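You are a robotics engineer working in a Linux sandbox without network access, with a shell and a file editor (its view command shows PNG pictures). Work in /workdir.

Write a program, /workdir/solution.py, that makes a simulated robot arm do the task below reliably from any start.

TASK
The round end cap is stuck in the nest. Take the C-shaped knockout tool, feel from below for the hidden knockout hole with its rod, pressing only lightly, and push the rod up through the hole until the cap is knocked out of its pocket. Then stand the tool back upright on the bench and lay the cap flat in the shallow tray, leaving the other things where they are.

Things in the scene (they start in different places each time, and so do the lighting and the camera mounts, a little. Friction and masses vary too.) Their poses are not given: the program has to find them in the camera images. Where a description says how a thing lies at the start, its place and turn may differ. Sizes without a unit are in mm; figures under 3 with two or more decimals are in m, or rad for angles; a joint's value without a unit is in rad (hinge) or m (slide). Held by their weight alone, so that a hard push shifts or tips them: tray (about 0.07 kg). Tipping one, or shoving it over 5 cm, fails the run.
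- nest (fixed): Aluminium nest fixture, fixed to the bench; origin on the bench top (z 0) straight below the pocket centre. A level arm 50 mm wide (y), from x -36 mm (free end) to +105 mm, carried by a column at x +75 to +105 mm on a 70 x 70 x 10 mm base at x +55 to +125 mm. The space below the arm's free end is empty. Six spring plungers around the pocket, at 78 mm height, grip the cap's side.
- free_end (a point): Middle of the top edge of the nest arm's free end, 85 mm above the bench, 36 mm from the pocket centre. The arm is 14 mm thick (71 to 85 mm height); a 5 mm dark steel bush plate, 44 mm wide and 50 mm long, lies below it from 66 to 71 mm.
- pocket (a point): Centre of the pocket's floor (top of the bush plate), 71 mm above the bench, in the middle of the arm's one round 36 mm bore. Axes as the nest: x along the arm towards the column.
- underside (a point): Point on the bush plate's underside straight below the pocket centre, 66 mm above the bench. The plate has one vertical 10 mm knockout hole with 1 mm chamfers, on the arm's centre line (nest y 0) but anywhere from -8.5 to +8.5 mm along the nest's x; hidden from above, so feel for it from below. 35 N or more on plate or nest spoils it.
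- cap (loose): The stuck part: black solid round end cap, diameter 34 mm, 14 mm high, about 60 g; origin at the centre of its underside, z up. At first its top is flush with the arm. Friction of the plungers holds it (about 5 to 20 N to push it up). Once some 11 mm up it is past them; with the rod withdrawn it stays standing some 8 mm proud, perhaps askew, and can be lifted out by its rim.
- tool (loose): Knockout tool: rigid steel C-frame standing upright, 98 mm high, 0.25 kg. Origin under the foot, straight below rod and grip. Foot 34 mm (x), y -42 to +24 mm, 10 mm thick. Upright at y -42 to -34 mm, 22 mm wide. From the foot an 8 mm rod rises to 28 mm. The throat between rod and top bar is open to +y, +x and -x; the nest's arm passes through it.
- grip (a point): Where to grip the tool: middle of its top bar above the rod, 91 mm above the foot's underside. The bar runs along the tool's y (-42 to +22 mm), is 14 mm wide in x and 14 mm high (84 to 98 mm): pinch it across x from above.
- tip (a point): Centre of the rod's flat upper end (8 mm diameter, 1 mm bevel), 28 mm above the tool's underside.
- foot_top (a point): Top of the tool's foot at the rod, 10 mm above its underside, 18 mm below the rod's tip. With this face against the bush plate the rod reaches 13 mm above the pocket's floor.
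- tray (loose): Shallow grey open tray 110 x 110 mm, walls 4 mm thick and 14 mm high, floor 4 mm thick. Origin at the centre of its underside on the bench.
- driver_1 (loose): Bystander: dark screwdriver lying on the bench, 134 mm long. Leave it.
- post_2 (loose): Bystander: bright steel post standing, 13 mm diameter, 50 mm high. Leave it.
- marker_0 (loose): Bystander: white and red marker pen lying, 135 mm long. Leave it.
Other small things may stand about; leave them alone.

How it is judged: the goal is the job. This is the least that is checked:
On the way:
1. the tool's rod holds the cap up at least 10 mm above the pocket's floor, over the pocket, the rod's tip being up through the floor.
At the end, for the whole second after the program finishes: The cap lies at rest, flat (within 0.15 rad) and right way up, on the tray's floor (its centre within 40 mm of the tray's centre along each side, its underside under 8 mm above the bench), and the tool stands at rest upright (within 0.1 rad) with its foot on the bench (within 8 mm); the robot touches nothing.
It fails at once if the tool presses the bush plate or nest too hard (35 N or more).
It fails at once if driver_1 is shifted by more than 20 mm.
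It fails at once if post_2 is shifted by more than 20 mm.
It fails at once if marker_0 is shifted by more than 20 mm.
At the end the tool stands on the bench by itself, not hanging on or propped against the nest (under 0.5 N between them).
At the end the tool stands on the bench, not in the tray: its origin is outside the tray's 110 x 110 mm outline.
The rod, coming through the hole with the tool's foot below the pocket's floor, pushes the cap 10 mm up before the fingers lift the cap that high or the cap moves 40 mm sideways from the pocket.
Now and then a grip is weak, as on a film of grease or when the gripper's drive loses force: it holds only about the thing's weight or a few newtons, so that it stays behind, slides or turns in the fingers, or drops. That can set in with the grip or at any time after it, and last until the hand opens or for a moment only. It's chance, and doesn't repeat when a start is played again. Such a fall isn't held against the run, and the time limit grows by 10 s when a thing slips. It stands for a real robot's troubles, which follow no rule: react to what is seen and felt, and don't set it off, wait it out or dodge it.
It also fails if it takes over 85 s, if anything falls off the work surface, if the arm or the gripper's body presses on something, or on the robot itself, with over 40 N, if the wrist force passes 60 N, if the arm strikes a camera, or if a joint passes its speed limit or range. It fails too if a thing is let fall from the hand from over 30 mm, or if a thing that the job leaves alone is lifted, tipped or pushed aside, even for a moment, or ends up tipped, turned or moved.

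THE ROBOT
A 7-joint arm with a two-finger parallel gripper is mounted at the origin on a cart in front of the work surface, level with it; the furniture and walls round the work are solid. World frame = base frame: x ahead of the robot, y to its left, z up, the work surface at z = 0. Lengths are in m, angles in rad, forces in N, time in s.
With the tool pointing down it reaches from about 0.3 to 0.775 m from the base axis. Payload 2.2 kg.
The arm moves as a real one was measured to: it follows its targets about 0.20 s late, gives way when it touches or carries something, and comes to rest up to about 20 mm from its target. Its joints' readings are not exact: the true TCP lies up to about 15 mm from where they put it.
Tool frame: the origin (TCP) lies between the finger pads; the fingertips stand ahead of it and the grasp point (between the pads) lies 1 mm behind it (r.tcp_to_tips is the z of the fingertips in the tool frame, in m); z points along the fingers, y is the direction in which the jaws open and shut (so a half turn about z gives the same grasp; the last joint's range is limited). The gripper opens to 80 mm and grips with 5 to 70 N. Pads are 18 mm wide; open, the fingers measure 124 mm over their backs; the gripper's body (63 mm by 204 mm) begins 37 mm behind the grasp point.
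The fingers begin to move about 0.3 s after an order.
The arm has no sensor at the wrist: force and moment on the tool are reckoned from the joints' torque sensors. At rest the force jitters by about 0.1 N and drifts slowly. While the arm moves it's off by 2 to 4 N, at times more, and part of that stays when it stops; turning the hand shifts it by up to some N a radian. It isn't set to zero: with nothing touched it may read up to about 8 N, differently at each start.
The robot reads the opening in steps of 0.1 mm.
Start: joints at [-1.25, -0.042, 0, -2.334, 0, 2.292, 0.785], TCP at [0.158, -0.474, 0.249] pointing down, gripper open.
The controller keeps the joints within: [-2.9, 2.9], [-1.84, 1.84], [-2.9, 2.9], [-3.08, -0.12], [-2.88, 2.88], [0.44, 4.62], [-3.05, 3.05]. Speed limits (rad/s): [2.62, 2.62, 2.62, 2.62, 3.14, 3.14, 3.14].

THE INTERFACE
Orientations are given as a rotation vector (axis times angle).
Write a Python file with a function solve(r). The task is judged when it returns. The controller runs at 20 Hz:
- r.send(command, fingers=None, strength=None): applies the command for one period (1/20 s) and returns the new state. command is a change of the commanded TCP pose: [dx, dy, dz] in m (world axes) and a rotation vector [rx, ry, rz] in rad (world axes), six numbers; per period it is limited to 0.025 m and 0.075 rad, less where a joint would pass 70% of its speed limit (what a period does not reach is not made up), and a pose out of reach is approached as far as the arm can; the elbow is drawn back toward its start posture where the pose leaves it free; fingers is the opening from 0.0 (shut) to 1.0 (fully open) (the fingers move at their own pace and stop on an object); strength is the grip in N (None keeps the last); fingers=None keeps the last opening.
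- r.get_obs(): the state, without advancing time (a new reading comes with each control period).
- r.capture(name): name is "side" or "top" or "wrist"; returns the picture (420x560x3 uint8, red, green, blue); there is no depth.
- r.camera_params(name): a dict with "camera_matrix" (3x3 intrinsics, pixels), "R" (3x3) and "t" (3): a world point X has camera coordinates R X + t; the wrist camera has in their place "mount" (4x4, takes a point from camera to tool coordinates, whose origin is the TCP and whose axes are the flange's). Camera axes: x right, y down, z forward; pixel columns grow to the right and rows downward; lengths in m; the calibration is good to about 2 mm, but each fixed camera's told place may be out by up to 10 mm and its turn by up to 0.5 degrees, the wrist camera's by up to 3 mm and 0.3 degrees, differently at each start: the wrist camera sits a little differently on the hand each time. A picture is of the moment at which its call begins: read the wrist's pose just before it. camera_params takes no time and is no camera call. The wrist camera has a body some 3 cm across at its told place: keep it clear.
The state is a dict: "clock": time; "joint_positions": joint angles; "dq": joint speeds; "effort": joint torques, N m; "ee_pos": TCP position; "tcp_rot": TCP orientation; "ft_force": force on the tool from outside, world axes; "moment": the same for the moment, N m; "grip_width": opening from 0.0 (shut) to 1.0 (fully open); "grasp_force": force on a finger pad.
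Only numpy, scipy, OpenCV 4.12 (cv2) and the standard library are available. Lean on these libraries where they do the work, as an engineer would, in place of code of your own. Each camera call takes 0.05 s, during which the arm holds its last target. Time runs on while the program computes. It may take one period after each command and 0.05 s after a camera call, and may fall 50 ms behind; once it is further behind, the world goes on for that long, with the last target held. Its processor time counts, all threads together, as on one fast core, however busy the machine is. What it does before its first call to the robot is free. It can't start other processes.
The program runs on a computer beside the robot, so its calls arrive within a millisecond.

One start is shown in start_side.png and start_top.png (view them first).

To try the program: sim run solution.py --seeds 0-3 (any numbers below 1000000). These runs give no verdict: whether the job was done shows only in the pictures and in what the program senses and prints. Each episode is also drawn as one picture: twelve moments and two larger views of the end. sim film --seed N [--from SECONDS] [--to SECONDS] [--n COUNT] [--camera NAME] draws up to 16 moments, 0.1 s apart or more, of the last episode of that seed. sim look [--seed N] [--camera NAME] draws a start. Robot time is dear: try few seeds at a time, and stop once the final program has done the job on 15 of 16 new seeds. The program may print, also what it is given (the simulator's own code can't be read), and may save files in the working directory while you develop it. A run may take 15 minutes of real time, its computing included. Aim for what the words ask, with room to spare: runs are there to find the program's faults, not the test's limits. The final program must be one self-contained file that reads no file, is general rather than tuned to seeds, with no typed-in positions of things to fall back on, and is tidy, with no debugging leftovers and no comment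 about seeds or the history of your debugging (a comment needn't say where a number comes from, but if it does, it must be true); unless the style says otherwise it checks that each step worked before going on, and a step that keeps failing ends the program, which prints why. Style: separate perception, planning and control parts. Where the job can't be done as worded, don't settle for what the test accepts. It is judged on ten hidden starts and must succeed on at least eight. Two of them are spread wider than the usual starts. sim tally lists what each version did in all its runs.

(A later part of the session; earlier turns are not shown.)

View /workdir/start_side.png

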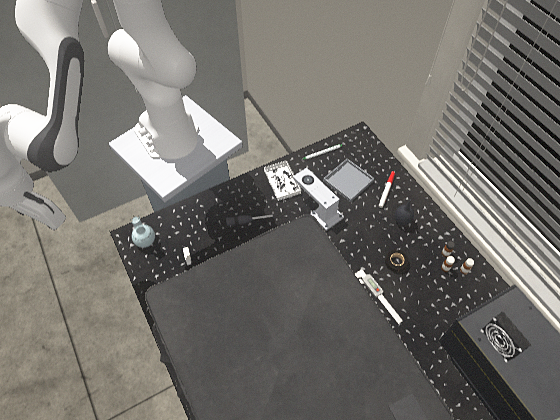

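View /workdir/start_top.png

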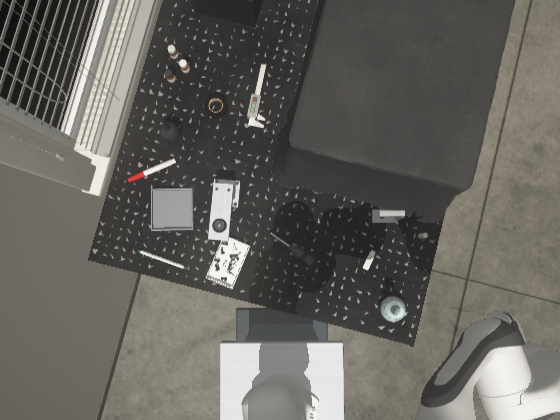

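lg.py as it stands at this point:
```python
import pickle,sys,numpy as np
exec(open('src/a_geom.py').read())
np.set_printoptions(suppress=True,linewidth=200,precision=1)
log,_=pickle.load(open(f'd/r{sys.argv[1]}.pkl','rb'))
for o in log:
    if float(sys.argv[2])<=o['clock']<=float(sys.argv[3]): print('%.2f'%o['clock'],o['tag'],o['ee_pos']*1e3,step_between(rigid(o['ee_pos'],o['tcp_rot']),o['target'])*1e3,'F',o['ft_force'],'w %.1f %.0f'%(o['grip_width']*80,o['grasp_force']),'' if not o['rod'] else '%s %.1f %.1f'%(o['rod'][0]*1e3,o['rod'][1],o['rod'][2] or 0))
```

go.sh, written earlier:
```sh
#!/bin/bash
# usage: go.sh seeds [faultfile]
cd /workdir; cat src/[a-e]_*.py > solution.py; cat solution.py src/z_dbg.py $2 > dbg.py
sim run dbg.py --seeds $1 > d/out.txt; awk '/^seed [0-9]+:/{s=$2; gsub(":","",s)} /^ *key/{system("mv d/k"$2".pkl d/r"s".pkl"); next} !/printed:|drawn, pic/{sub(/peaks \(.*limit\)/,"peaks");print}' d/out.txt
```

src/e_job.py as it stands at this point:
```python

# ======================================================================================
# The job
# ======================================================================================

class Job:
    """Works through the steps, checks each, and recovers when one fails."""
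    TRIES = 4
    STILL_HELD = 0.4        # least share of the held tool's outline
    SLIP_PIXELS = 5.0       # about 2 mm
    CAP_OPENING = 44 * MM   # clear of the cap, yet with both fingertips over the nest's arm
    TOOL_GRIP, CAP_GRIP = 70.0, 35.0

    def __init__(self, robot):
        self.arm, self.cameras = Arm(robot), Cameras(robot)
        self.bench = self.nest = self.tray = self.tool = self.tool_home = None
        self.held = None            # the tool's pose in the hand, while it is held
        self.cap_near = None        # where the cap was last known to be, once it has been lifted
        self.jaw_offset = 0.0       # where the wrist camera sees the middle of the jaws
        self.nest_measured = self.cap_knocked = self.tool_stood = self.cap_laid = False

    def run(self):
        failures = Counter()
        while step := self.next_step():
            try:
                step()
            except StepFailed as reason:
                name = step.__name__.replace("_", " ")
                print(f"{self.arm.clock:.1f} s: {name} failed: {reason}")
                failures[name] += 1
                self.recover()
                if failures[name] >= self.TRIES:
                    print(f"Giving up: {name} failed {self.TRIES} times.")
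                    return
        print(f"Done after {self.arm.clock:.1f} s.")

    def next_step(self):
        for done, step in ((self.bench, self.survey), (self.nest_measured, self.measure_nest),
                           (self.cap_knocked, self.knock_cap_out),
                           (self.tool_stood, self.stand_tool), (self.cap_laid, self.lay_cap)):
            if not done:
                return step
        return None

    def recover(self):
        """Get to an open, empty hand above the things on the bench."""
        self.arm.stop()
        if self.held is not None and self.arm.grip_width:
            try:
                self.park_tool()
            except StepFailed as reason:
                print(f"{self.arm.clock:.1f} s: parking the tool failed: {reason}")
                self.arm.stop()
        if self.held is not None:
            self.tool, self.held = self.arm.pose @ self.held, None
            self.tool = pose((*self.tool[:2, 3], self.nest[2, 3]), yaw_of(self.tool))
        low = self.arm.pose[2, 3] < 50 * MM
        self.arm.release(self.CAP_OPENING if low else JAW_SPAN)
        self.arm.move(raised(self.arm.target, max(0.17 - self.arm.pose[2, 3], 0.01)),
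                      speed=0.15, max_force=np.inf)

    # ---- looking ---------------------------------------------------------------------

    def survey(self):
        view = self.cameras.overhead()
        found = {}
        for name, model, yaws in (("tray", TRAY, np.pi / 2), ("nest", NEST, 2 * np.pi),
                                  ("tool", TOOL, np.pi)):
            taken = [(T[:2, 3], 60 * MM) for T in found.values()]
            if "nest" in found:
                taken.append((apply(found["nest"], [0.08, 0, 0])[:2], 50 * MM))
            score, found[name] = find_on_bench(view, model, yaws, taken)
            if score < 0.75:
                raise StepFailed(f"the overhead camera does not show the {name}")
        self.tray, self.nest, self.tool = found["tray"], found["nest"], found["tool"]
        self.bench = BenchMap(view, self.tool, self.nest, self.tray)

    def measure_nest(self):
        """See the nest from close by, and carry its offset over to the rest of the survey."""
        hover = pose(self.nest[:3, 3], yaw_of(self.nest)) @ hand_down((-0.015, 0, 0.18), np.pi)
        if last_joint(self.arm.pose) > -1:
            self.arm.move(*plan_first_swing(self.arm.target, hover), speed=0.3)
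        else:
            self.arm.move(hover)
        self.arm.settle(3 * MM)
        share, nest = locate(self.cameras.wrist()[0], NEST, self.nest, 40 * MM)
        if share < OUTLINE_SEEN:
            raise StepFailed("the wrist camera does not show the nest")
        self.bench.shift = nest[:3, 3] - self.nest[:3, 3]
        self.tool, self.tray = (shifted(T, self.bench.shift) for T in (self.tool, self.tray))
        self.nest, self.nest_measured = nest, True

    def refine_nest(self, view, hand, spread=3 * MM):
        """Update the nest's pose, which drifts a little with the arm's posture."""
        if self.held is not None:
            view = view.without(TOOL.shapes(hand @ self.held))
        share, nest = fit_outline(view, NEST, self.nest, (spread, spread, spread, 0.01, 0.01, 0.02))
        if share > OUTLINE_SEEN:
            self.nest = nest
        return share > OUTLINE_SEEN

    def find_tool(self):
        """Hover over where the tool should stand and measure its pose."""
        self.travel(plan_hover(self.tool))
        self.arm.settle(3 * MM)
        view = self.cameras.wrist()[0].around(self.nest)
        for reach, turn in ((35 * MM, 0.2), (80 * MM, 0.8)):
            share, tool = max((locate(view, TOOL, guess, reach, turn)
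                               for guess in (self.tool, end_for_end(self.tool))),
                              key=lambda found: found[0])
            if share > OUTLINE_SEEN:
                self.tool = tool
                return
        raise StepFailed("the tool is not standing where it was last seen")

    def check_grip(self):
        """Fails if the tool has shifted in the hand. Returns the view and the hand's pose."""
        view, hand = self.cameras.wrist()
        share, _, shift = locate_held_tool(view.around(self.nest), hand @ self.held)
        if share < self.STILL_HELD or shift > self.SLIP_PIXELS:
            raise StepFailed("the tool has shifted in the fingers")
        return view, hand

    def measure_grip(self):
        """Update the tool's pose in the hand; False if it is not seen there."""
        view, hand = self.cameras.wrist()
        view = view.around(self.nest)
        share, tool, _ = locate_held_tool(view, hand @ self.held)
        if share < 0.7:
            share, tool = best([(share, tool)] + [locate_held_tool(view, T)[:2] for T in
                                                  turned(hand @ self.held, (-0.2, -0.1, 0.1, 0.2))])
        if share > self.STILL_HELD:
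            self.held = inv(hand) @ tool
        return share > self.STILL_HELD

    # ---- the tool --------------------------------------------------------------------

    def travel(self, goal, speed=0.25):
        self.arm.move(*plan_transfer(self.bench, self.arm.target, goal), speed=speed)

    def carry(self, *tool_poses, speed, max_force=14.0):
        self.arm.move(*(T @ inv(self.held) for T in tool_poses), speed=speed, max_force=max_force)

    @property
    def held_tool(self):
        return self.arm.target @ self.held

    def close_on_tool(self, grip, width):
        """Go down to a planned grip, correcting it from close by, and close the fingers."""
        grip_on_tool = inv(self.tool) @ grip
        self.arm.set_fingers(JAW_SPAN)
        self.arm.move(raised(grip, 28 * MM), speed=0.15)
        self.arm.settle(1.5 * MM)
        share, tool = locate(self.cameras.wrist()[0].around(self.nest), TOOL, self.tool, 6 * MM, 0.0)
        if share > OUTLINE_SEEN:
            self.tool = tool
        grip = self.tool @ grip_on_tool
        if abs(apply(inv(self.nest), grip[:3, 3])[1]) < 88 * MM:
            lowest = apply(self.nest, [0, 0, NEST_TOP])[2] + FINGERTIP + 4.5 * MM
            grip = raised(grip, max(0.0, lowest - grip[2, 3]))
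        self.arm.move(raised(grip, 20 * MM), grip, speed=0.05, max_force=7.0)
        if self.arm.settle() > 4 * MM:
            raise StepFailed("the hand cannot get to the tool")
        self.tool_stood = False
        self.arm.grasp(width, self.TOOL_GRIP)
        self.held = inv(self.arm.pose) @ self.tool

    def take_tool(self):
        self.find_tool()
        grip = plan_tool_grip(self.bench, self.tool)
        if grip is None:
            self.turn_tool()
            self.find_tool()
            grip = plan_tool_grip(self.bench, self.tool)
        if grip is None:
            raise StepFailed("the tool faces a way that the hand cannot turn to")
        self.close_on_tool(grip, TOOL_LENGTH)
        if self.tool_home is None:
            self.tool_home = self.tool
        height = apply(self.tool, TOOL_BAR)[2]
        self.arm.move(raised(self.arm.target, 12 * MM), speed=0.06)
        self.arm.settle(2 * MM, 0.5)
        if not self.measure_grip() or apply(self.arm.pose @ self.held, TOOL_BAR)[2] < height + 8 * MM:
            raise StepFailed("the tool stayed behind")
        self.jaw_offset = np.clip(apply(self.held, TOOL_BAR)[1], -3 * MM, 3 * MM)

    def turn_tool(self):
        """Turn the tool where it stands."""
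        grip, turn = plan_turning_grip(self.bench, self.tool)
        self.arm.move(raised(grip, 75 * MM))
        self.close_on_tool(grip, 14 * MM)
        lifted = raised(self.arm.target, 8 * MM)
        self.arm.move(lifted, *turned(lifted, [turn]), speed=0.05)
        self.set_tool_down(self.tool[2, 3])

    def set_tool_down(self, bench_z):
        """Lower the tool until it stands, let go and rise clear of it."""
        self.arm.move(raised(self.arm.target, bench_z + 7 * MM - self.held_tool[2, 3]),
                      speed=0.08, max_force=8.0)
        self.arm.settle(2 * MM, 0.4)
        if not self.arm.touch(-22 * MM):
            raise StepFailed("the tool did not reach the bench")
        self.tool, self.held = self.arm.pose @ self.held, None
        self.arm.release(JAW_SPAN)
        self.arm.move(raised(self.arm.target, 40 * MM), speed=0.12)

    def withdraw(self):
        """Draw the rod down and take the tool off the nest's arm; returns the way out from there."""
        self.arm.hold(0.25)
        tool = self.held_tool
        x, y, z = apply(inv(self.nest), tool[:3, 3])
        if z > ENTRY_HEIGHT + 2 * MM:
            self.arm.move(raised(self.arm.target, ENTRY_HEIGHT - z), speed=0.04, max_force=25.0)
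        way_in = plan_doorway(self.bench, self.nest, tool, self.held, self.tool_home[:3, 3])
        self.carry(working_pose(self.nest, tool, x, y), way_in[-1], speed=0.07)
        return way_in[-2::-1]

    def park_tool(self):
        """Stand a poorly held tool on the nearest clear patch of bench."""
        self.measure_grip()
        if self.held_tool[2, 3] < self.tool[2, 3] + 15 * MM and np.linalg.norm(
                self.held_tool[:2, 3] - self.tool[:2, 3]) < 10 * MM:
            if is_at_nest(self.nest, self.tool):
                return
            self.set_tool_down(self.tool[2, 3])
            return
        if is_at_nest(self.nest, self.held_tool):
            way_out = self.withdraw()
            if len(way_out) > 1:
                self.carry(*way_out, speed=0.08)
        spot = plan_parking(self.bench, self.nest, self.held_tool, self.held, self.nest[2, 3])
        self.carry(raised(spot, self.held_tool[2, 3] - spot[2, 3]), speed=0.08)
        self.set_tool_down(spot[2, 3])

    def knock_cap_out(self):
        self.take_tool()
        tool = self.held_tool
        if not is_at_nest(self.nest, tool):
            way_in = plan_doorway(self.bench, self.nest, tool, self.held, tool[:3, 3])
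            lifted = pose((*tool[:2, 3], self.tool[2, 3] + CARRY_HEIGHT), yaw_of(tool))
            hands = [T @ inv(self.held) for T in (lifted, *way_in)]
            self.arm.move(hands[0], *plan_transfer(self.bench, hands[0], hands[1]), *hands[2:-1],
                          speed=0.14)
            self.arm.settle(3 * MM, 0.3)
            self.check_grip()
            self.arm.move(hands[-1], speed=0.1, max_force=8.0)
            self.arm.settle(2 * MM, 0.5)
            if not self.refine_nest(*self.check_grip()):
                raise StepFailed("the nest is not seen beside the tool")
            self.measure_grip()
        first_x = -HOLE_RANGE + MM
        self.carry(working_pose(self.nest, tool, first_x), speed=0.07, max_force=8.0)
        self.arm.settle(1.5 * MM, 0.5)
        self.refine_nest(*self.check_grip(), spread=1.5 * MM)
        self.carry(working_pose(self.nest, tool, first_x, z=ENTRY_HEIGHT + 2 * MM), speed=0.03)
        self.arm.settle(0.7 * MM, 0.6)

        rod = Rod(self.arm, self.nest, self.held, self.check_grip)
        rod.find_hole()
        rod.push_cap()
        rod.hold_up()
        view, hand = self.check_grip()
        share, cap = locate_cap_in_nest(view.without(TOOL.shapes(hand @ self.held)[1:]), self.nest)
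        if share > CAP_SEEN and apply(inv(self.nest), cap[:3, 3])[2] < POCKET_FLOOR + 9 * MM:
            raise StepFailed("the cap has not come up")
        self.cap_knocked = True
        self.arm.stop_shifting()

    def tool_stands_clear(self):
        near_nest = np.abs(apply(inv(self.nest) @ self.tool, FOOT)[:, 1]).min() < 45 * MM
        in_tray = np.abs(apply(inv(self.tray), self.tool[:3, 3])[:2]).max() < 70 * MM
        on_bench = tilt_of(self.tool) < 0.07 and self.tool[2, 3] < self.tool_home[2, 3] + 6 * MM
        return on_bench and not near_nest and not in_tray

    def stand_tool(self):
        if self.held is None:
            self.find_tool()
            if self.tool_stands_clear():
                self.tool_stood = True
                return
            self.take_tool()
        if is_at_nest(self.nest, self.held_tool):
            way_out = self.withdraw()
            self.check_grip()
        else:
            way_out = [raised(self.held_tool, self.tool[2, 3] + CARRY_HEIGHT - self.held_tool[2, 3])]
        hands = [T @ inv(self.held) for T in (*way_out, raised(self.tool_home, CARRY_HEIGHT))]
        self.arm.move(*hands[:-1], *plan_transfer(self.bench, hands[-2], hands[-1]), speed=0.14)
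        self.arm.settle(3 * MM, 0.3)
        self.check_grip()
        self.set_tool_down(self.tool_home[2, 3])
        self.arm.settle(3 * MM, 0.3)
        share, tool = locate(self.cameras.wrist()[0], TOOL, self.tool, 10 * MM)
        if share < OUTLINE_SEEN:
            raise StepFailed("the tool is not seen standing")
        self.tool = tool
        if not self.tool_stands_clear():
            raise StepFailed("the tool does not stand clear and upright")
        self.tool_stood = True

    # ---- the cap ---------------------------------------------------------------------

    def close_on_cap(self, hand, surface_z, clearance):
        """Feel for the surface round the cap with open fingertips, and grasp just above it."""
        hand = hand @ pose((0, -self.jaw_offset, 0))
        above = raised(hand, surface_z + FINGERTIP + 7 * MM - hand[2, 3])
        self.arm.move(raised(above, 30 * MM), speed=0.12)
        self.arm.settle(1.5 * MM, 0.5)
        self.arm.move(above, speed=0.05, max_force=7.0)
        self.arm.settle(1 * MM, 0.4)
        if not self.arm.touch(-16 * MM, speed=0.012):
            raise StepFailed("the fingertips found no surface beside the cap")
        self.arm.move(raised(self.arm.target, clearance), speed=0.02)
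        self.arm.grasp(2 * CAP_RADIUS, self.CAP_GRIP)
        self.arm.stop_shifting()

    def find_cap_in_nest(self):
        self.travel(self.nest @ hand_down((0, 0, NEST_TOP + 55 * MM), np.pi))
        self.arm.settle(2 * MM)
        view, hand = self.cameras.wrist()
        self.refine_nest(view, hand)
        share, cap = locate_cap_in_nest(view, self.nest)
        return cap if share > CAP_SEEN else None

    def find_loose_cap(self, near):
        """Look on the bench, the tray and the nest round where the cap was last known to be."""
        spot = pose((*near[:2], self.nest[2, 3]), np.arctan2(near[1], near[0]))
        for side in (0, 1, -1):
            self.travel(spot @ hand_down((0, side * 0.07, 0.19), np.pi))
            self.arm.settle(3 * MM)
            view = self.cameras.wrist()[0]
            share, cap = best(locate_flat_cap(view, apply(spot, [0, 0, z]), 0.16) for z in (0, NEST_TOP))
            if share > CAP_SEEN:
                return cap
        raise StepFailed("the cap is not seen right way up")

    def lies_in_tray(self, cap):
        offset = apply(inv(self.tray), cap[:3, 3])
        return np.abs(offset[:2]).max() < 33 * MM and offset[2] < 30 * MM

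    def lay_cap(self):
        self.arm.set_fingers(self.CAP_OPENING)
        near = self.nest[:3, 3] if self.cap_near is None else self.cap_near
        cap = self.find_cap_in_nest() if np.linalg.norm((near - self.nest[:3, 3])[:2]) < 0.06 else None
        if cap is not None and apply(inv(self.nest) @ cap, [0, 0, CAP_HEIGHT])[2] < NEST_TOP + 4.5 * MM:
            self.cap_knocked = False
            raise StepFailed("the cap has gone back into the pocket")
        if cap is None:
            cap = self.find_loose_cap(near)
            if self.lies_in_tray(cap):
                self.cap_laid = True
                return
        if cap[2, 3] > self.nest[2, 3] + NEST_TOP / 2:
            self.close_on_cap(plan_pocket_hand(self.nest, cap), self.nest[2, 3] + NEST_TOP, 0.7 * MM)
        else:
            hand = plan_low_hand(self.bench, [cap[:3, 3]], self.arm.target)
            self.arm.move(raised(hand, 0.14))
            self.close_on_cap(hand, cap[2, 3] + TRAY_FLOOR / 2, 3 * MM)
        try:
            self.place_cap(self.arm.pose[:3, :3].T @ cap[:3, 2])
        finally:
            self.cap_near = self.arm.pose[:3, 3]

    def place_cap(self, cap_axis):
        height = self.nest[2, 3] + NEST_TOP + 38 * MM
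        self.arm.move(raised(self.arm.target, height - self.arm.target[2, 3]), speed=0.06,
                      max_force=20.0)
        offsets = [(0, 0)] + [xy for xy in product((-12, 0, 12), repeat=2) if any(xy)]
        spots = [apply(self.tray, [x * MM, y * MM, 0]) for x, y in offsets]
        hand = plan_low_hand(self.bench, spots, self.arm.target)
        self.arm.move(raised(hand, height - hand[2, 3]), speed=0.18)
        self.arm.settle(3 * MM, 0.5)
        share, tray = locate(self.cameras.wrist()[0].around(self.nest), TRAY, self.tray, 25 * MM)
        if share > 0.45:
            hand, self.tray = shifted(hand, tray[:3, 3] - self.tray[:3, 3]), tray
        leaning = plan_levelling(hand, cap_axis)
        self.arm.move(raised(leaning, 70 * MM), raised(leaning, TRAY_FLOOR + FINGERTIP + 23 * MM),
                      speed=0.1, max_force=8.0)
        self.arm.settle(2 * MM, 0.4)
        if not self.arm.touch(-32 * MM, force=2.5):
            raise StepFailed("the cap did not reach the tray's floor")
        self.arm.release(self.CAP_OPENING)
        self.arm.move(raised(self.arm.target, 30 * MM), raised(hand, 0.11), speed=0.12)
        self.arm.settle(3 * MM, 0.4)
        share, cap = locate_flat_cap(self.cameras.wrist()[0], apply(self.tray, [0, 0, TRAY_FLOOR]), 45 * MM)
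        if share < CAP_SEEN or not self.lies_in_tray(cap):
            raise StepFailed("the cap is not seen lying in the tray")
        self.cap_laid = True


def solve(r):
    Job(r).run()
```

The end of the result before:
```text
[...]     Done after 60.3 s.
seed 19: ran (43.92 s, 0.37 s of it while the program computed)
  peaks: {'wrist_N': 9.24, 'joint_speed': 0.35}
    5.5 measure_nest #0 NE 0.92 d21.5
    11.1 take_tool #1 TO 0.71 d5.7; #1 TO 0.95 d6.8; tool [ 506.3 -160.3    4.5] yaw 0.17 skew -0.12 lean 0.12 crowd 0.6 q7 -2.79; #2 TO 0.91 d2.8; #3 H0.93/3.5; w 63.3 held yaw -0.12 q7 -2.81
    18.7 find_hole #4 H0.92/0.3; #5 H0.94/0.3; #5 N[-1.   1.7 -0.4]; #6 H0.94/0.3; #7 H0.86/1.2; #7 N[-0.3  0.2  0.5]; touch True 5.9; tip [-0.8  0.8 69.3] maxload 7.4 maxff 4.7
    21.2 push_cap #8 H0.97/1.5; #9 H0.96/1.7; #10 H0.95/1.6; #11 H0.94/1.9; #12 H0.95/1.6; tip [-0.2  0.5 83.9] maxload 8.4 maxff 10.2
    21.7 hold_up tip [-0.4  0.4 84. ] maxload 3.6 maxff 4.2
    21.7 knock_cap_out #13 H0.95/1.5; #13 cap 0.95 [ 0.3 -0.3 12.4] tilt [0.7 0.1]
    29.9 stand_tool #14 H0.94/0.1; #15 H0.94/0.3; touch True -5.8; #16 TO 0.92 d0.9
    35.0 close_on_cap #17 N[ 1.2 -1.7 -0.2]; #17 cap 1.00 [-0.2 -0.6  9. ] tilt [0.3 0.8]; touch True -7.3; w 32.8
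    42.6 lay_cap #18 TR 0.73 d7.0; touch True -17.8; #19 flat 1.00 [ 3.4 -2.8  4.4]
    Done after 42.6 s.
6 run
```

```bash
cd /workdir; cp $(grep 'seed 12 drawn' d/out.txt | awk '{print $NF}') d/ep.png; python3 - <<'E'
s=open('src/e_job.py').read()
s=s.replace('''        grip_on_tool = inv(self.tool) @ grip
        self.arm.set_fingers''','''        self.arm.set_fingers''')
s=s.replace('''        share, tool = locate(self.cameras.wrist()[0].around(self.nest), TOOL, self.tool, 6 * MM, 0.0)
        if share > OUTLINE_SEEN:
            self.tool = tool
        grip = self.tool @ grip_on_tool
''','''        view = self.cameras.wrist()[0].around(self.nest)
        share, tool, guess = best((*locate(view, TOOL, guess, 6 * MM, 0.0), guess)
                                  for guess in (self.tool, end_for_end(self.tool)))
        if share > OUTLINE_SEEN:
            self.tool, grip = tool, tool @ inv(guess) @ grip
''')
s=s.replace('''            share, tool = max((locate(view, TOOL, guess, reach, turn)
                               for guess in (self.tool, end_for_end(self.tool))),
                              key=lambda found: found[0])
''','''            share, tool = best(locate(view, TOOL, guess, reach, turn)
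                               for guess in (self.tool, end_for_end(self.tool)))
''')
open('src/e_job.py','w').write(s)
E
mk(){ cat > f_$1.py <<E

_st={}
def FAULT(job,k,stack):
    a=job.arm
    if 't' not in _st and a.grip_width and ($2): _st['t']=a.clock; _st['w']=a.opening; print('%.1f INJECT'%a.clock)
    if 't' in _st and a.clock<_st['t']+$3: return dict(k,fingers=(_st['w']+.004)/.08)
E
}
mk A "stack==['knock_cap_out'] and a.pose[1,3]>job.tool[1,3]+.03" .3
mk B "stack[-1]=='push_cap'" .3
mk C "stack==['stand_tool'] and a.pose[1,3]<job.nest[1,3]-.13" .3
mk D "stack==['lay_cap'] and a.pose[1,3]>job.nest[1,3]+.03" .3
mk E "stack==['lay_cap']" .5
./go.sh 8 f_A.py; ./go.sh 9 f_B.py;  ./go.sh 10 f_C.py; ./go.sh 13 f_D.py
```

View /workdir/d/ep.png

```text
seed 8: ran (21.77 s, 0.82 s of it while the program computed)
  peaks: {'wrist_N': 3.82, 'joint_speed': 0.3}
    5.5 measure_nest #0 NE 0.88 d11.0
    11.8 take_tool #1 TO 0.67 d4.8; #1 TO 0.91 d6.4; tool [ 457.3 -214.1    5.2] yaw -0.40 skew 0.00 lean 0.00 crowd 0.0 q7 -2.39; #2 TO 0.92 d1.1; #2 TO 0.66 d2.9; #3 H0.99/2.1; w 63.1 held yaw -0.00 q7 -2.42
    12.8 INJECT
    13.7 knock_cap_out 
    13.7 s: knock cap out failed: it slipped out of the fingers
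    15.2 recover 
    16.1 take_tool #4 TO 0.10 d61.6; #4 TO 0.14 d62.4; #4 TO 0.25 d75.4; #4 TO 0.29 d84.0
    16.1 knock_cap_out 
    16.1 s: knock cap out failed: the tool is not standing where it was last seen
    17.2 recover 
    17.8 take_tool #5 TO 0.11 d60.1; #5 TO 0.12 d62.5; #5 TO 0.25 d75.1; #5 TO 0.29 d84.2
    17.8 knock_cap_out 
    17.8 s: knock cap out failed: the tool is not standing where it was last seen
    18.9 recover 
    19.4 take_tool #6 TO 0.11 d60.0; #6 TO 0.13 d63.3; #6 TO 0.25 d75.1; #6 TO 0.27 d84.1
    19.4 knock_cap_out 
    19.4 s: knock cap out failed: the tool is not standing where it was last seen
    20.5 recover 
    Giving up: knock cap out failed 4 times.
1 run
seed 9: ran (30.58 s, 0.93 s of it while the program computed)
  peaks: {'wrist_N': 7.91, 'joint_speed': 0.33}
    4.9 measure_nest #0 NE 0.97 d12.6
    12.3 take_tool #1 TO 0.63 d4.5; #1 TO 0.93 d6.0; tool [ 421.  -281.2    5. ] yaw -0.52 skew 0.00 lean 0.00 crowd 0.0 q7 -2.41; #2 TO 0.92 d1.2; #2 TO 0.62 d3.3; #3 H0.98/2.4; w 63.1 held yaw -0.00 q7 -2.44
    21.9 find_hole #4 H0.94/0.2; #5 H0.98/0.2; #5 N[ 0.7  1.3 -1.5]; #6 H0.98/0.1; #7 H0.95/0.1; #7 N[-0.1  0.5  1.4]; touch True 4.9; tip [ 5.9 -0.1 69.5] maxload 5.9 maxff 5.0
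    21.9 INJECT
    22.3 push_cap #8 H0.98/0.5; #9 H0.37/24.1; tip [ 8.1  0.1 74.4] maxload 4.8 maxff 5.5
    22.3 knock_cap_out 
    22.3 s: knock cap out failed: the tool has shifted in the fingers
    22.7 park_tool #10 H0.13/8.7; #10 H0.16/5.7; #10 H0.12/15.0; #10 H0.11/2.3; #10 H0.09/11.6
    22.7 s: parking the tool failed: it slipped out of the fingers
    24.3 recover 
    25.1 take_tool #11 TO 0.40 d15.5; #11 TO 0.19 d10.3; #11 TO 0.30 d24.1; #11 TO 0.18 d29.6
    25.1 knock_cap_out 
    25.1 s: knock cap out failed: the tool is not standing where it was last seen
    26.2 recover 
    26.6 take_tool #12 TO 0.43 d15.6; #12 TO 0.17 d7.5; #12 TO 0.27 d23.3; #12 TO 0.13 d30.7
    26.6 knock_cap_out 
    26.6 s: knock cap out failed: the tool is not standing where it was last seen
    27.7 recover 
    28.2 take_tool #13 TO 0.42 d14.5; #13 TO 0.15 d13.2; #13 TO 0.28 d22.4; #13 TO 0.15 d29.4
    28.2 knock_cap_out 
    28.2 s: knock cap out failed: the tool is not standing where it was last seen
    29.3 recover 
    Giving up: knock cap out failed 4 times.
1 run
seed 10: ran (33.19 s, 0.94 s of it while the program computed)
  peaks: {'wrist_N': 9.95, 'joint_speed': 0.29}
    5.2 measure_nest #0 NE 0.97 d16.2
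    10.7 take_tool #1 TO 0.97 d2.7; #1 TO 0.67 d1.8; tool [481.4 -69.5   3.1] yaw -0.03 skew 0.00 lean 0.00 crowd 0.0 q7 -2.45; #2 TO 0.96 d1.4; #2 TO 0.64 d3.1; #3 H0.97/5.4; w 63.1 held yaw -0.00 q7 -2.47
    17.8 find_hole #4 H0.95/0.2; #5 H0.98/0.2; #5 N[ 0.1  0.7 -1.6]; #6 H0.98/0.2; #7 H0.93/0.1; #7 N[-0.1  0.6  0.8]; touch True 5.7; tip [ 2.3  0.6 69.5] maxload 5.2 maxff 6.2
    19.9 push_cap #8 H1.00/0.5; #9 H1.00/0.6; #10 H1.00/0.5; #11 H0.99/1.9; tip [ 2.5  0.3 84.4] maxload 7.8 maxff 10.3
    20.4 hold_up tip [ 2.1  0.4 84.4] maxload 6.7 maxff 6.2
    20.4 knock_cap_out #12 H0.99/0.3; #12 cap 1.00 [ 0.6 -0.1 12.6] tilt [ 0.  -0.3]
    23.7 INJECT
    24.5 stand_tool #13 H0.98/0.1; #14 H0.07/3.7
    24.5 s: stand tool failed: the tool has shifted in the fingers
    24.8 park_tool #15 H0.08/3.9; #15 H0.03/9.1; #15 H0.05/17.2; #15 H0.08/5.6; #15 H0.05/12.6
    24.8 s: parking the tool failed: it slipped out of the fingers
    26.6 recover 
    27.4 stand_tool #16 TO 0.16 d44.7; #16 TO 0.15 d34.7; #16 TO 0.05 d87.4; #16 TO 0.31 d85.6
    27.4 s: stand tool failed: the tool is not standing where it was last seen
    28.6 recover 
    29.1 stand_tool #17 TO 0.14 d44.8; #17 TO 0.14 d33.7; #17 TO 0.07 d89.5; #17 TO 0.30 d85.5
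    29.1 s: stand tool failed: the tool is not standing where it was last seen
    30.2 recover 
    30.8 stand_tool #18 TO 0.18 d52.1; #18 TO 0.16 d34.3; #18 TO 0.08 d91.8; #18 TO 0.30 d85.1
    30.8 s: stand tool failed: the tool is not standing where it was last seen
    31.9 recover 
    Giving up: stand tool failed 4 times.
1 run
seed 13: ran (67.12 s, 0.67 s of it while the program computed)
  peaks: {'wrist_N': 8.65, 'joint_speed': 0.34}
    5.3 measure_nest #0 NE 0.97 d12.0
    12.0 take_tool #1 TO 0.98 d5.1; #1 TO 0.68 d3.8; tool [ 462.1 -226.3    6. ] yaw -0.24 skew 0.00 lean 0.00 crowd 0.0 q7 -2.57; #2 TO 0.97 d1.2; #2 TO 0.66 d3.2; #3 H1.00/3.3; w 63.1 held yaw -0.00 q7 -2.59
    15.2 knock_cap_out #4 H0.95/13.9
    15.2 s: knock cap out failed: the tool has shifted in the fingers
    19.1 park_tool #5 H0.96/13.8; touch True -7.4
    20.1 recover 
    24.0 take_tool #6 TO 0.96 d1.6; #6 TO 0.65 d1.5; tool [459.8  49.8   5.5] yaw -0.16 skew 0.00 lean 0.00 crowd 0.0 q7 -2.09; #7 TO 0.93 d1.2; #7 TO 0.66 d3.0; #8 H0.95/3.2; w 63.1 held yaw -0.00 q7 -2.08
    29.1 find_hole #9 H0.95/0.2; #10 H0.95/0.4; #10 N[ 0.2  0.7 -0.9]; #11 H0.95/0.1; #12 H0.97/0.5; #12 N[-0.2  0.5  0.6]; touch False 8.3; tip [-6.7 -0.6 69.4] maxload 2.2 maxff 4.7
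    31.3 push_cap #13 H0.97/0.7; #14 H0.97/0.8; #15 H0.97/1.0; tip [-4.6  0.5 83. ] maxload 9.4 maxff 8.4
    31.8 hold_up tip [-3.7  0.4 83.3] maxload 8.5 maxff 4.7
    31.8 knock_cap_out #16 H0.97/2.1; #16 cap 0.95 [-3.   0.8 17. ] tilt [ 61.  -20.6]
    40.7 stand_tool #17 H0.96/0.1; #18 H0.99/0.2; touch True -6.1; #19 TO 0.98 d1.2
    47.7 close_on_cap #20 N[ 0.  -0.5 -0. ]; #20 cap 0.93 [-4.9  1.7 10.3] tilt [ 38.4 -13.8]; touch True -8.6; w 32.9
    48.9 INJECT
    49.7 lay_cap 
    49.7 s: lay cap failed: it slipped out of the fingers
    51.7 recover 
    55.0 lay_cap #21 flat 0.31 [-42.9  32.9  -1.1]; #21 flat 0.32 [ -35.1 -183.7   84.8]; #22 flat 0.35 [96.9 -8.5 -0.3]; #22 flat 0.24 [-43.8  49.3  84.6]; #23 flat 0.24 [37.8 27.6 -0.8]; #23 flat 0.22 [-2.1 22.2 84.3]
    55.0 s: lay cap failed: the cap is not seen right way up
    56.4 recover 
    59.7 lay_cap #24 flat 0.31 [-41.   32.9  -0.8]; #24 flat 0.33 [-11.6  39.9  84.4]; #25 flat 0.39 [97.  -8.6 -0.2]; #25 flat 0.22 [-43.3  49.2  84.8]; #26 flat 0.24 [37.8 27.6 -0.7]; #26 flat 0.22 [-2.1 22.2 84.4]
    59.7 s: lay cap failed: the cap is not seen right way up
    61.1 recover 
    64.4 lay_cap #27 flat 0.31 [-41.   32.8  -0.8]; #27 flat 0.33 [-11.6  39.9  84.4]; #28 flat 0.43 [97.2 -8.4  0. ]; #28 flat 0.22 [-24.1   6.   84. ]; #29 flat 0.22 [37.7 27.6 -0.8]; #29 flat 0.23 [ 113.4 -106.6   84.8]
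    64.4 s: lay cap failed: the cap is not seen right way up
    65.8 recover 
    Giving up: lay cap failed 4 times.
1 run
```

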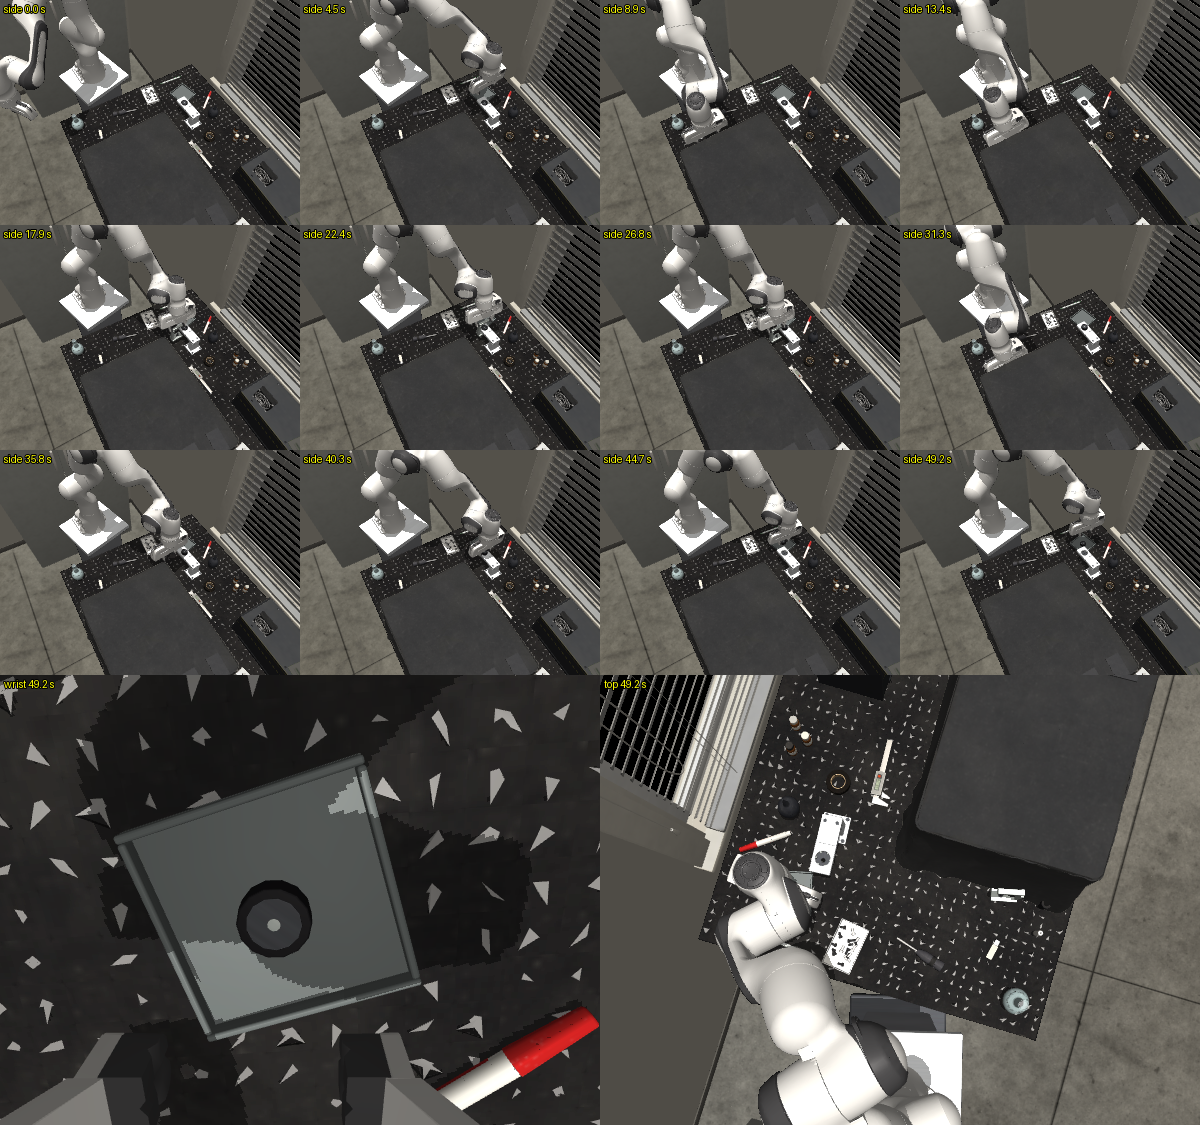

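```bash
cd /workdir; python3 - <<'E'
import pickle,cv2,numpy as np
ims=[]
for s,k in ((8,4),(9,9),(9,11),(10,14),(10,16),(13,4),(13,16),(13,21),(13,22)):
    im=pickle.load(open(f'd/r{s}.pkl','rb'))[1][k][0].copy();cv2.putText(im,f'{s}/{k}',(5,20),0,.7,(255,255,0));ims.append(im)
cv2.imwrite('d/m.png',np.vstack([np.hstack(ims[i:i+3]) for i in (0,3,6)])[...,::-1])
E
sim film --seed 8 --from 12.9 --to 14.4 --n 16 --camera wrist; python3 lg.py 13 12 15.3 | sed 's/\[[^]]*\] F/F/' | awk 'NR%3==0'
```

View /workdir/d/m.png

```text
picture: /workdir/pics/part_1_8.png
12.15 knock_cap_out [ 459.8 -233.1  105.4] F [ 4.4  9.5 -1. ] w 63.1 70 
12.30 knock_cap_out [ 459.3 -233.   108.2] F [ 4.4 10.  -1.3] w 63.1 70 
12.45 knock_cap_out [ 460.9 -234.3  124.7] F [ 3.8 11.1 -1.4] w 63.1 70 
12.60 knock_cap_out [ 460.6 -235.   148.4] F [ 5.8  9.1 -0. ] w 63.1 70 
12.75 knock_cap_out [ 462.1 -225.9  162.3] F [4.9 8.7 1.5] w 63.1 70 
12.90 knock_cap_out [ 461.4 -202.9  159.5] F [ 4.2 10.3  1. ] w 63.1 70 
13.05 knock_cap_out [ 461.3 -182.2  158.1] F [ 5.  10.   0.4] w 63.1 70 
13.20 knock_cap_out [ 461.4 -163.4  161. ] F [4.1 9.1 0.6] w 63.1 70 
13.35 knock_cap_out [ 460.3 -141.2  162. ] F [ 6.2  9.4 -0.2] w 63.1 70 
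13.50 knock_cap_out [ 459.4 -118.8  161.3] F [ 5.5 10.4  0.4] w 63.1 70 
13.65 knock_cap_out [459.  -98.5 161.4] F [ 4.6 10.3  0.9] w 63.1 70 
13.80 knock_cap_out [458.6 -77.9 162.1] F [ 5.1 10.6  0.4] w 63.1 70 
13.95 knock_cap_out [458.1 -56.1 162.5] F [ 3.9  9.7 -0.6] w 63.1 70 
14.10 knock_cap_out [457.5 -34.9 162.7] F [ 4.9  9.8 -0.3] w 63.1 70 
14.25 knock_cap_out [457.  -14.2 162.9] F [ 5.3  9.8 -0.5] w 63.1 70 
14.40 knock_cap_out [456.7   6.8 163.2] F [ 6.  11.3 -0.3] w 63.1 70 
14.55 knock_cap_out [456.   28.  163.4] F [ 6.7 10.4 -1.7] w 63.1 70 
14.70 knock_cap_out [455.3  48.4 163.6] F [ 5.2  9.3 -1.4] w 63.1 70 
14.85 knock_cap_out [455.2  67.5 164. ] F [ 4.2 11.4  0.7] w 63.1 70 
15.00 knock_cap_out [455.2  73.8 163.8] F [ 3.7 11.9 -0.2] w 63.5 22 
15.15 knock_cap_out [455.8  70.8 163.8] F [ 4.4 10.6 -0.2] w 62.8 70
```

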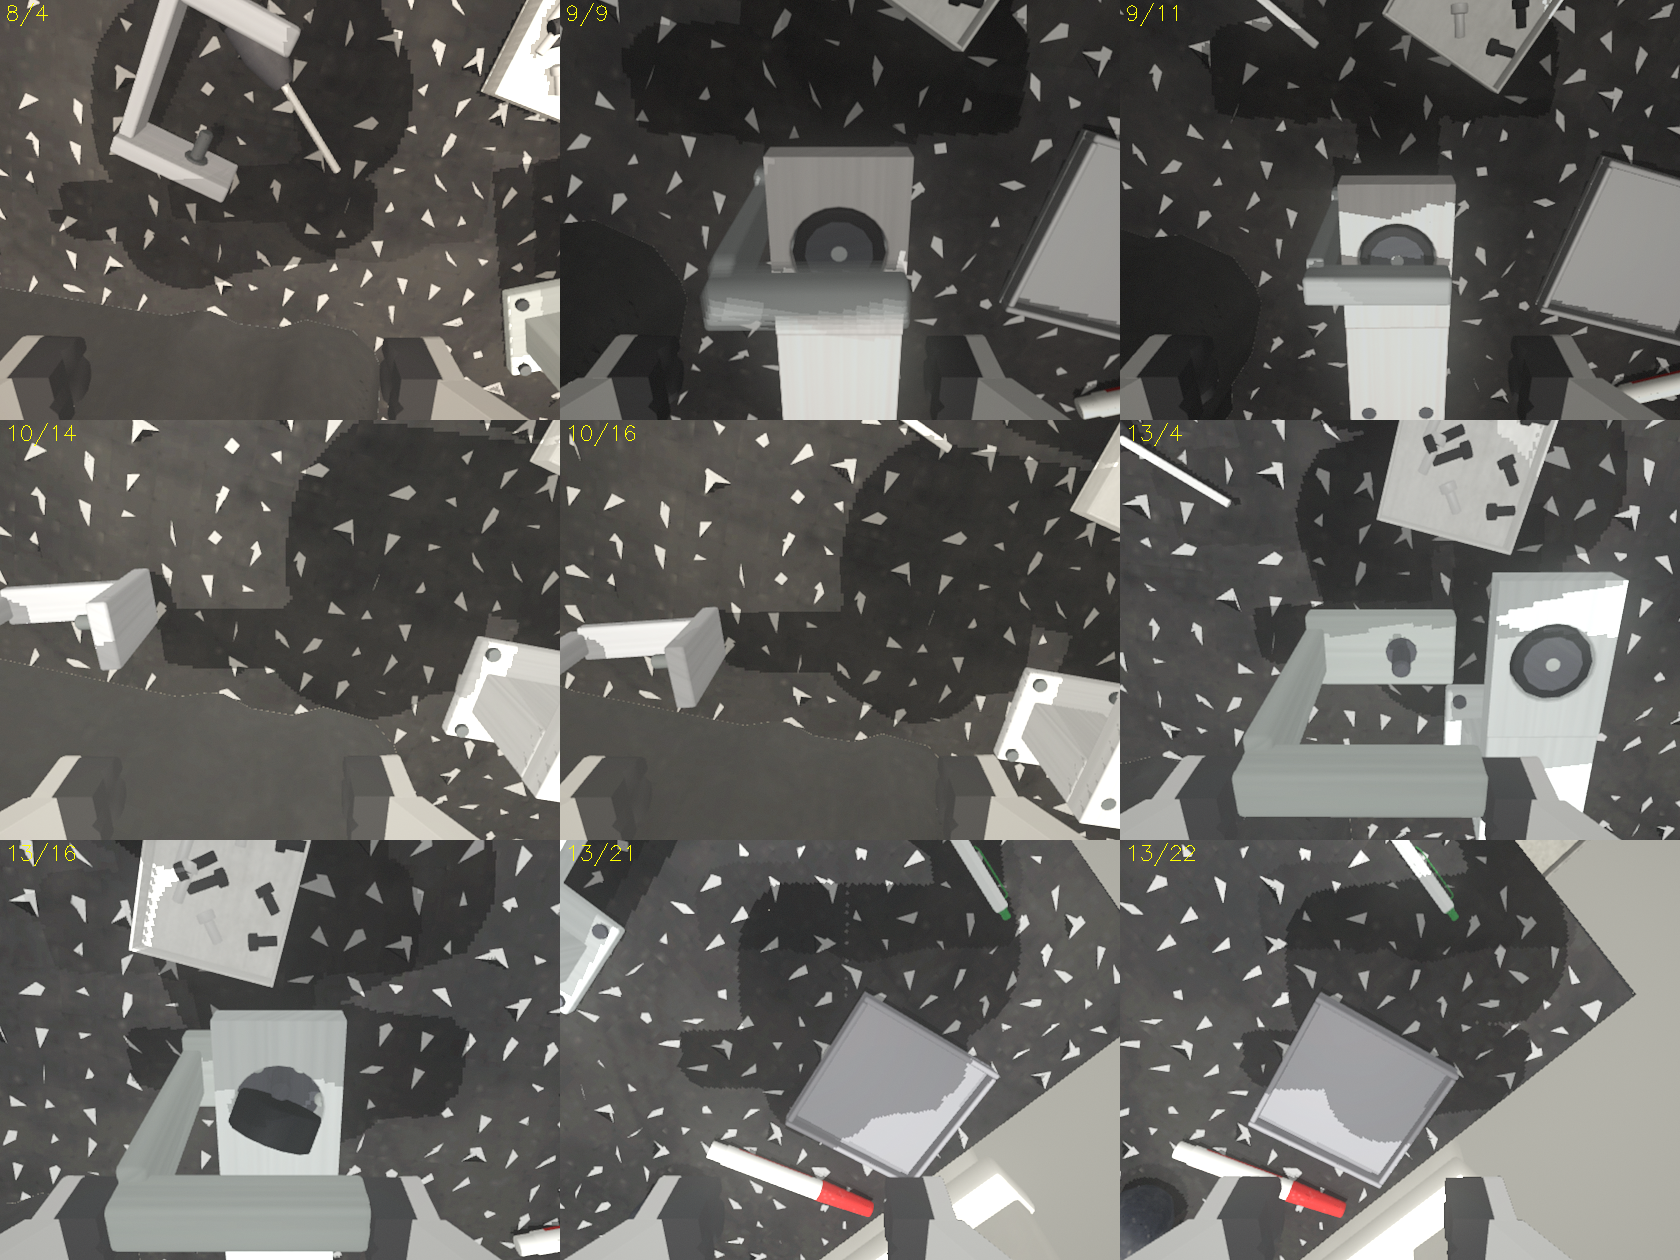

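```bash
cd /workdir; python3 lg.py 13 14.8 15.3 | sed 's/\[[^]]*\] F/F/'; python3 lg.py 13 48.8 49.8 | sed 's/\[[^]]*\] F/F/'; sim film --seed 13 --from 49.0 --to 50.5 --n 16 --camera wrist; sim tally
```

View /workdir/pics/part_1_8.png

View /workdir/pics/part_2_13.png

```text
14.80 knock_cap_out [455.2  61.8 163.9] F [ 4.7 10.1  0.7] w 63.1 70 
14.85 knock_cap_out [455.2  67.5 164. ] F [ 4.2 11.4  0.7] w 63.1 70 
14.90 knock_cap_out [455.1  71.5 164. ] F [ 3.6 12.6 -0.5] w 63.1 70 
14.95 knock_cap_out [455.1  73.7 163.9] F [ 3.7 12.6 -0.1] w 63.1 70 
15.00 knock_cap_out [455.2  73.8 163.8] F [ 3.7 11.9 -0.2] w 63.5 22 
15.05 knock_cap_out [455.5  72.6 163.8] F [ 3.7 11.6  0.8] w 63.5 17 
15.10 knock_cap_out [455.7  71.2 163.8] F [ 4.2 10.5  0.3] w 62.8 70 
15.15 knock_cap_out [455.8  70.8 163.8] F [ 4.4 10.6 -0.2] w 62.8 70 
15.30 park_tool [455.8  74.4 163.6] F [ 5.5 11.8 -0.3] w 62.8 70 
48.80 lay_cap [471.4 157.1 129.6] F [5.7 8.9 1.1] w 32.9 35 
48.85 lay_cap [473.3 165.4 130.7] F [ 5.2 10.   2.5] w 32.9 35 
48.90 lay_cap [475.1 174.7 131.6] F [5.  9.9 2. ] w 32.9 35 
48.95 lay_cap [476.8 183.9 132. ] F [ 5.  10.4  3.4] w 32.9 35 
49.00 lay_cap [478.5 192.5 132. ] F [ 5.  11.7  1.7] w 32.9 35 
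49.05 lay_cap [480.3 200.2 131.6] F [4.2 9.9 1.7] w 32.9 35 
49.10 lay_cap [482.4 207.2 131. ] F [ 4.3 10.1  1.8] w 32.9 35 
49.15 lay_cap [484.9 214.  130.4] F [ 3.7 10.1  2.7] w 32.9 35 
49.20 lay_cap [487.4 221.3 130. ] F [ 3.6 10.7  1.1] w 32.9 35 
49.25 lay_cap [489.9 229.3 129.8] F [4.6 9.8 2.4] w 34.9 0 
49.30 lay_cap [492.3 238.  129.9] F [ 3.5 10.3  2.2] w 36.2 0 
49.35 lay_cap [494.5 247.2 130.3] F [ 3.6 11.6  2.6] w 36.6 0 
49.40 lay_cap [496.5 256.4 130.7] F [ 2.7 10.7  2.1] w 36.8 0 
49.45 lay_cap [498.4 265.3 131. ] F [ 2.9 11.   2.2] w 36.8 0 
49.50 lay_cap [500.5 273.5 131.1] F [ 2.5 11.2  2.1] w 36.8 0 
49.55 lay_cap [502.7 281.1 131.2] F [ 3.2 11.9  3.7] w 34.8 0 
49.60 lay_cap [505.  288.6 131.1] F [ 0.9 10.5  3.3] w 30.8 0 
49.65 lay_cap [507.5 296.1 131. ] F [ 2.1 10.2  2.1] w 26.1 0 
49.70 lay_cap [509.8 304.  130.8] F [ 1.4 10.4  1.7] w 21.3 0 
49.75 recover [512.  312.4 130.6] F [ 1.2 11.4  2.7] w 16.4 0 
49.80 recover [513.9 320.7 130.4] F [ 2.3 12.6  3. ] w 11.5 0 
picture: /workdir/pics/part_2_13.png
versions 1-3: 45 runs
version 4, p1.py: 1 runs, on seeds 0; peak wrist force 1 N, highest fall 0 mm, largest shift of a thing to be left alone 0 mm
version 5, p1.py: 1 runs, on seeds 0; peak wrist force 10 N, highest fall 0 mm, largest shift of a thing to be left alone 0 mm
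version 6, p1.py: 1 runs, on seeds 1; peak wrist force 1 N, highest fall 0 mm, largest shift of a thing to be left alone 0 mm
version 7, p2.py: 1 runs, on seeds 0; peak wrist force 11 N, highest fall 1 mm, largest shift of a thing to be left alone 0 mm
version 8, dbg.py: 2 runs, on seeds 1-2; peak wrist force 31 N, highest fall 26 mm, largest shift of a thing to be left alone 0 mm
version 9, dbg.py: 5 runs, on seeds 3-7; peak wrist force 10 N, highest fall 1 mm, largest shift of a thing to be left alone 0 mm
version 10, dbg.py: 3 runs, on seeds 3,5-6; peak wrist force 11 N, highest fall 1 mm, largest shift of a thing to be left alone 0 mm
version 11, dbg.py: 6 runs, on seeds 12,14,16-19; peak wrist force 11 N, highest fall 2 mm, largest shift of a thing to be left alone 0 mm
version 12, dbg.py: 1 runs, on seeds 8; peak wrist force 4 N, highest fall 44 mm, largest shift of a thing to be left alone 14 mm
version 13, dbg.py: 1 runs, on seeds 9; peak wrist force 8 N, highest fall 19 mm, largest shift of a thing to be left alone 0 mm
version 14, dbg.py: 1 runs, on seeds 10; peak wrist force 10 N, highest fall 52 mm, largest shift of a thing to be left alone 0 mm
version 15, dbg.py: 1 runs, on seeds 13; peak wrist force 9 N, highest fall 80 mm, largest shift of a thing to be left alone 0 mm
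The program as it stands hasn't run.
```

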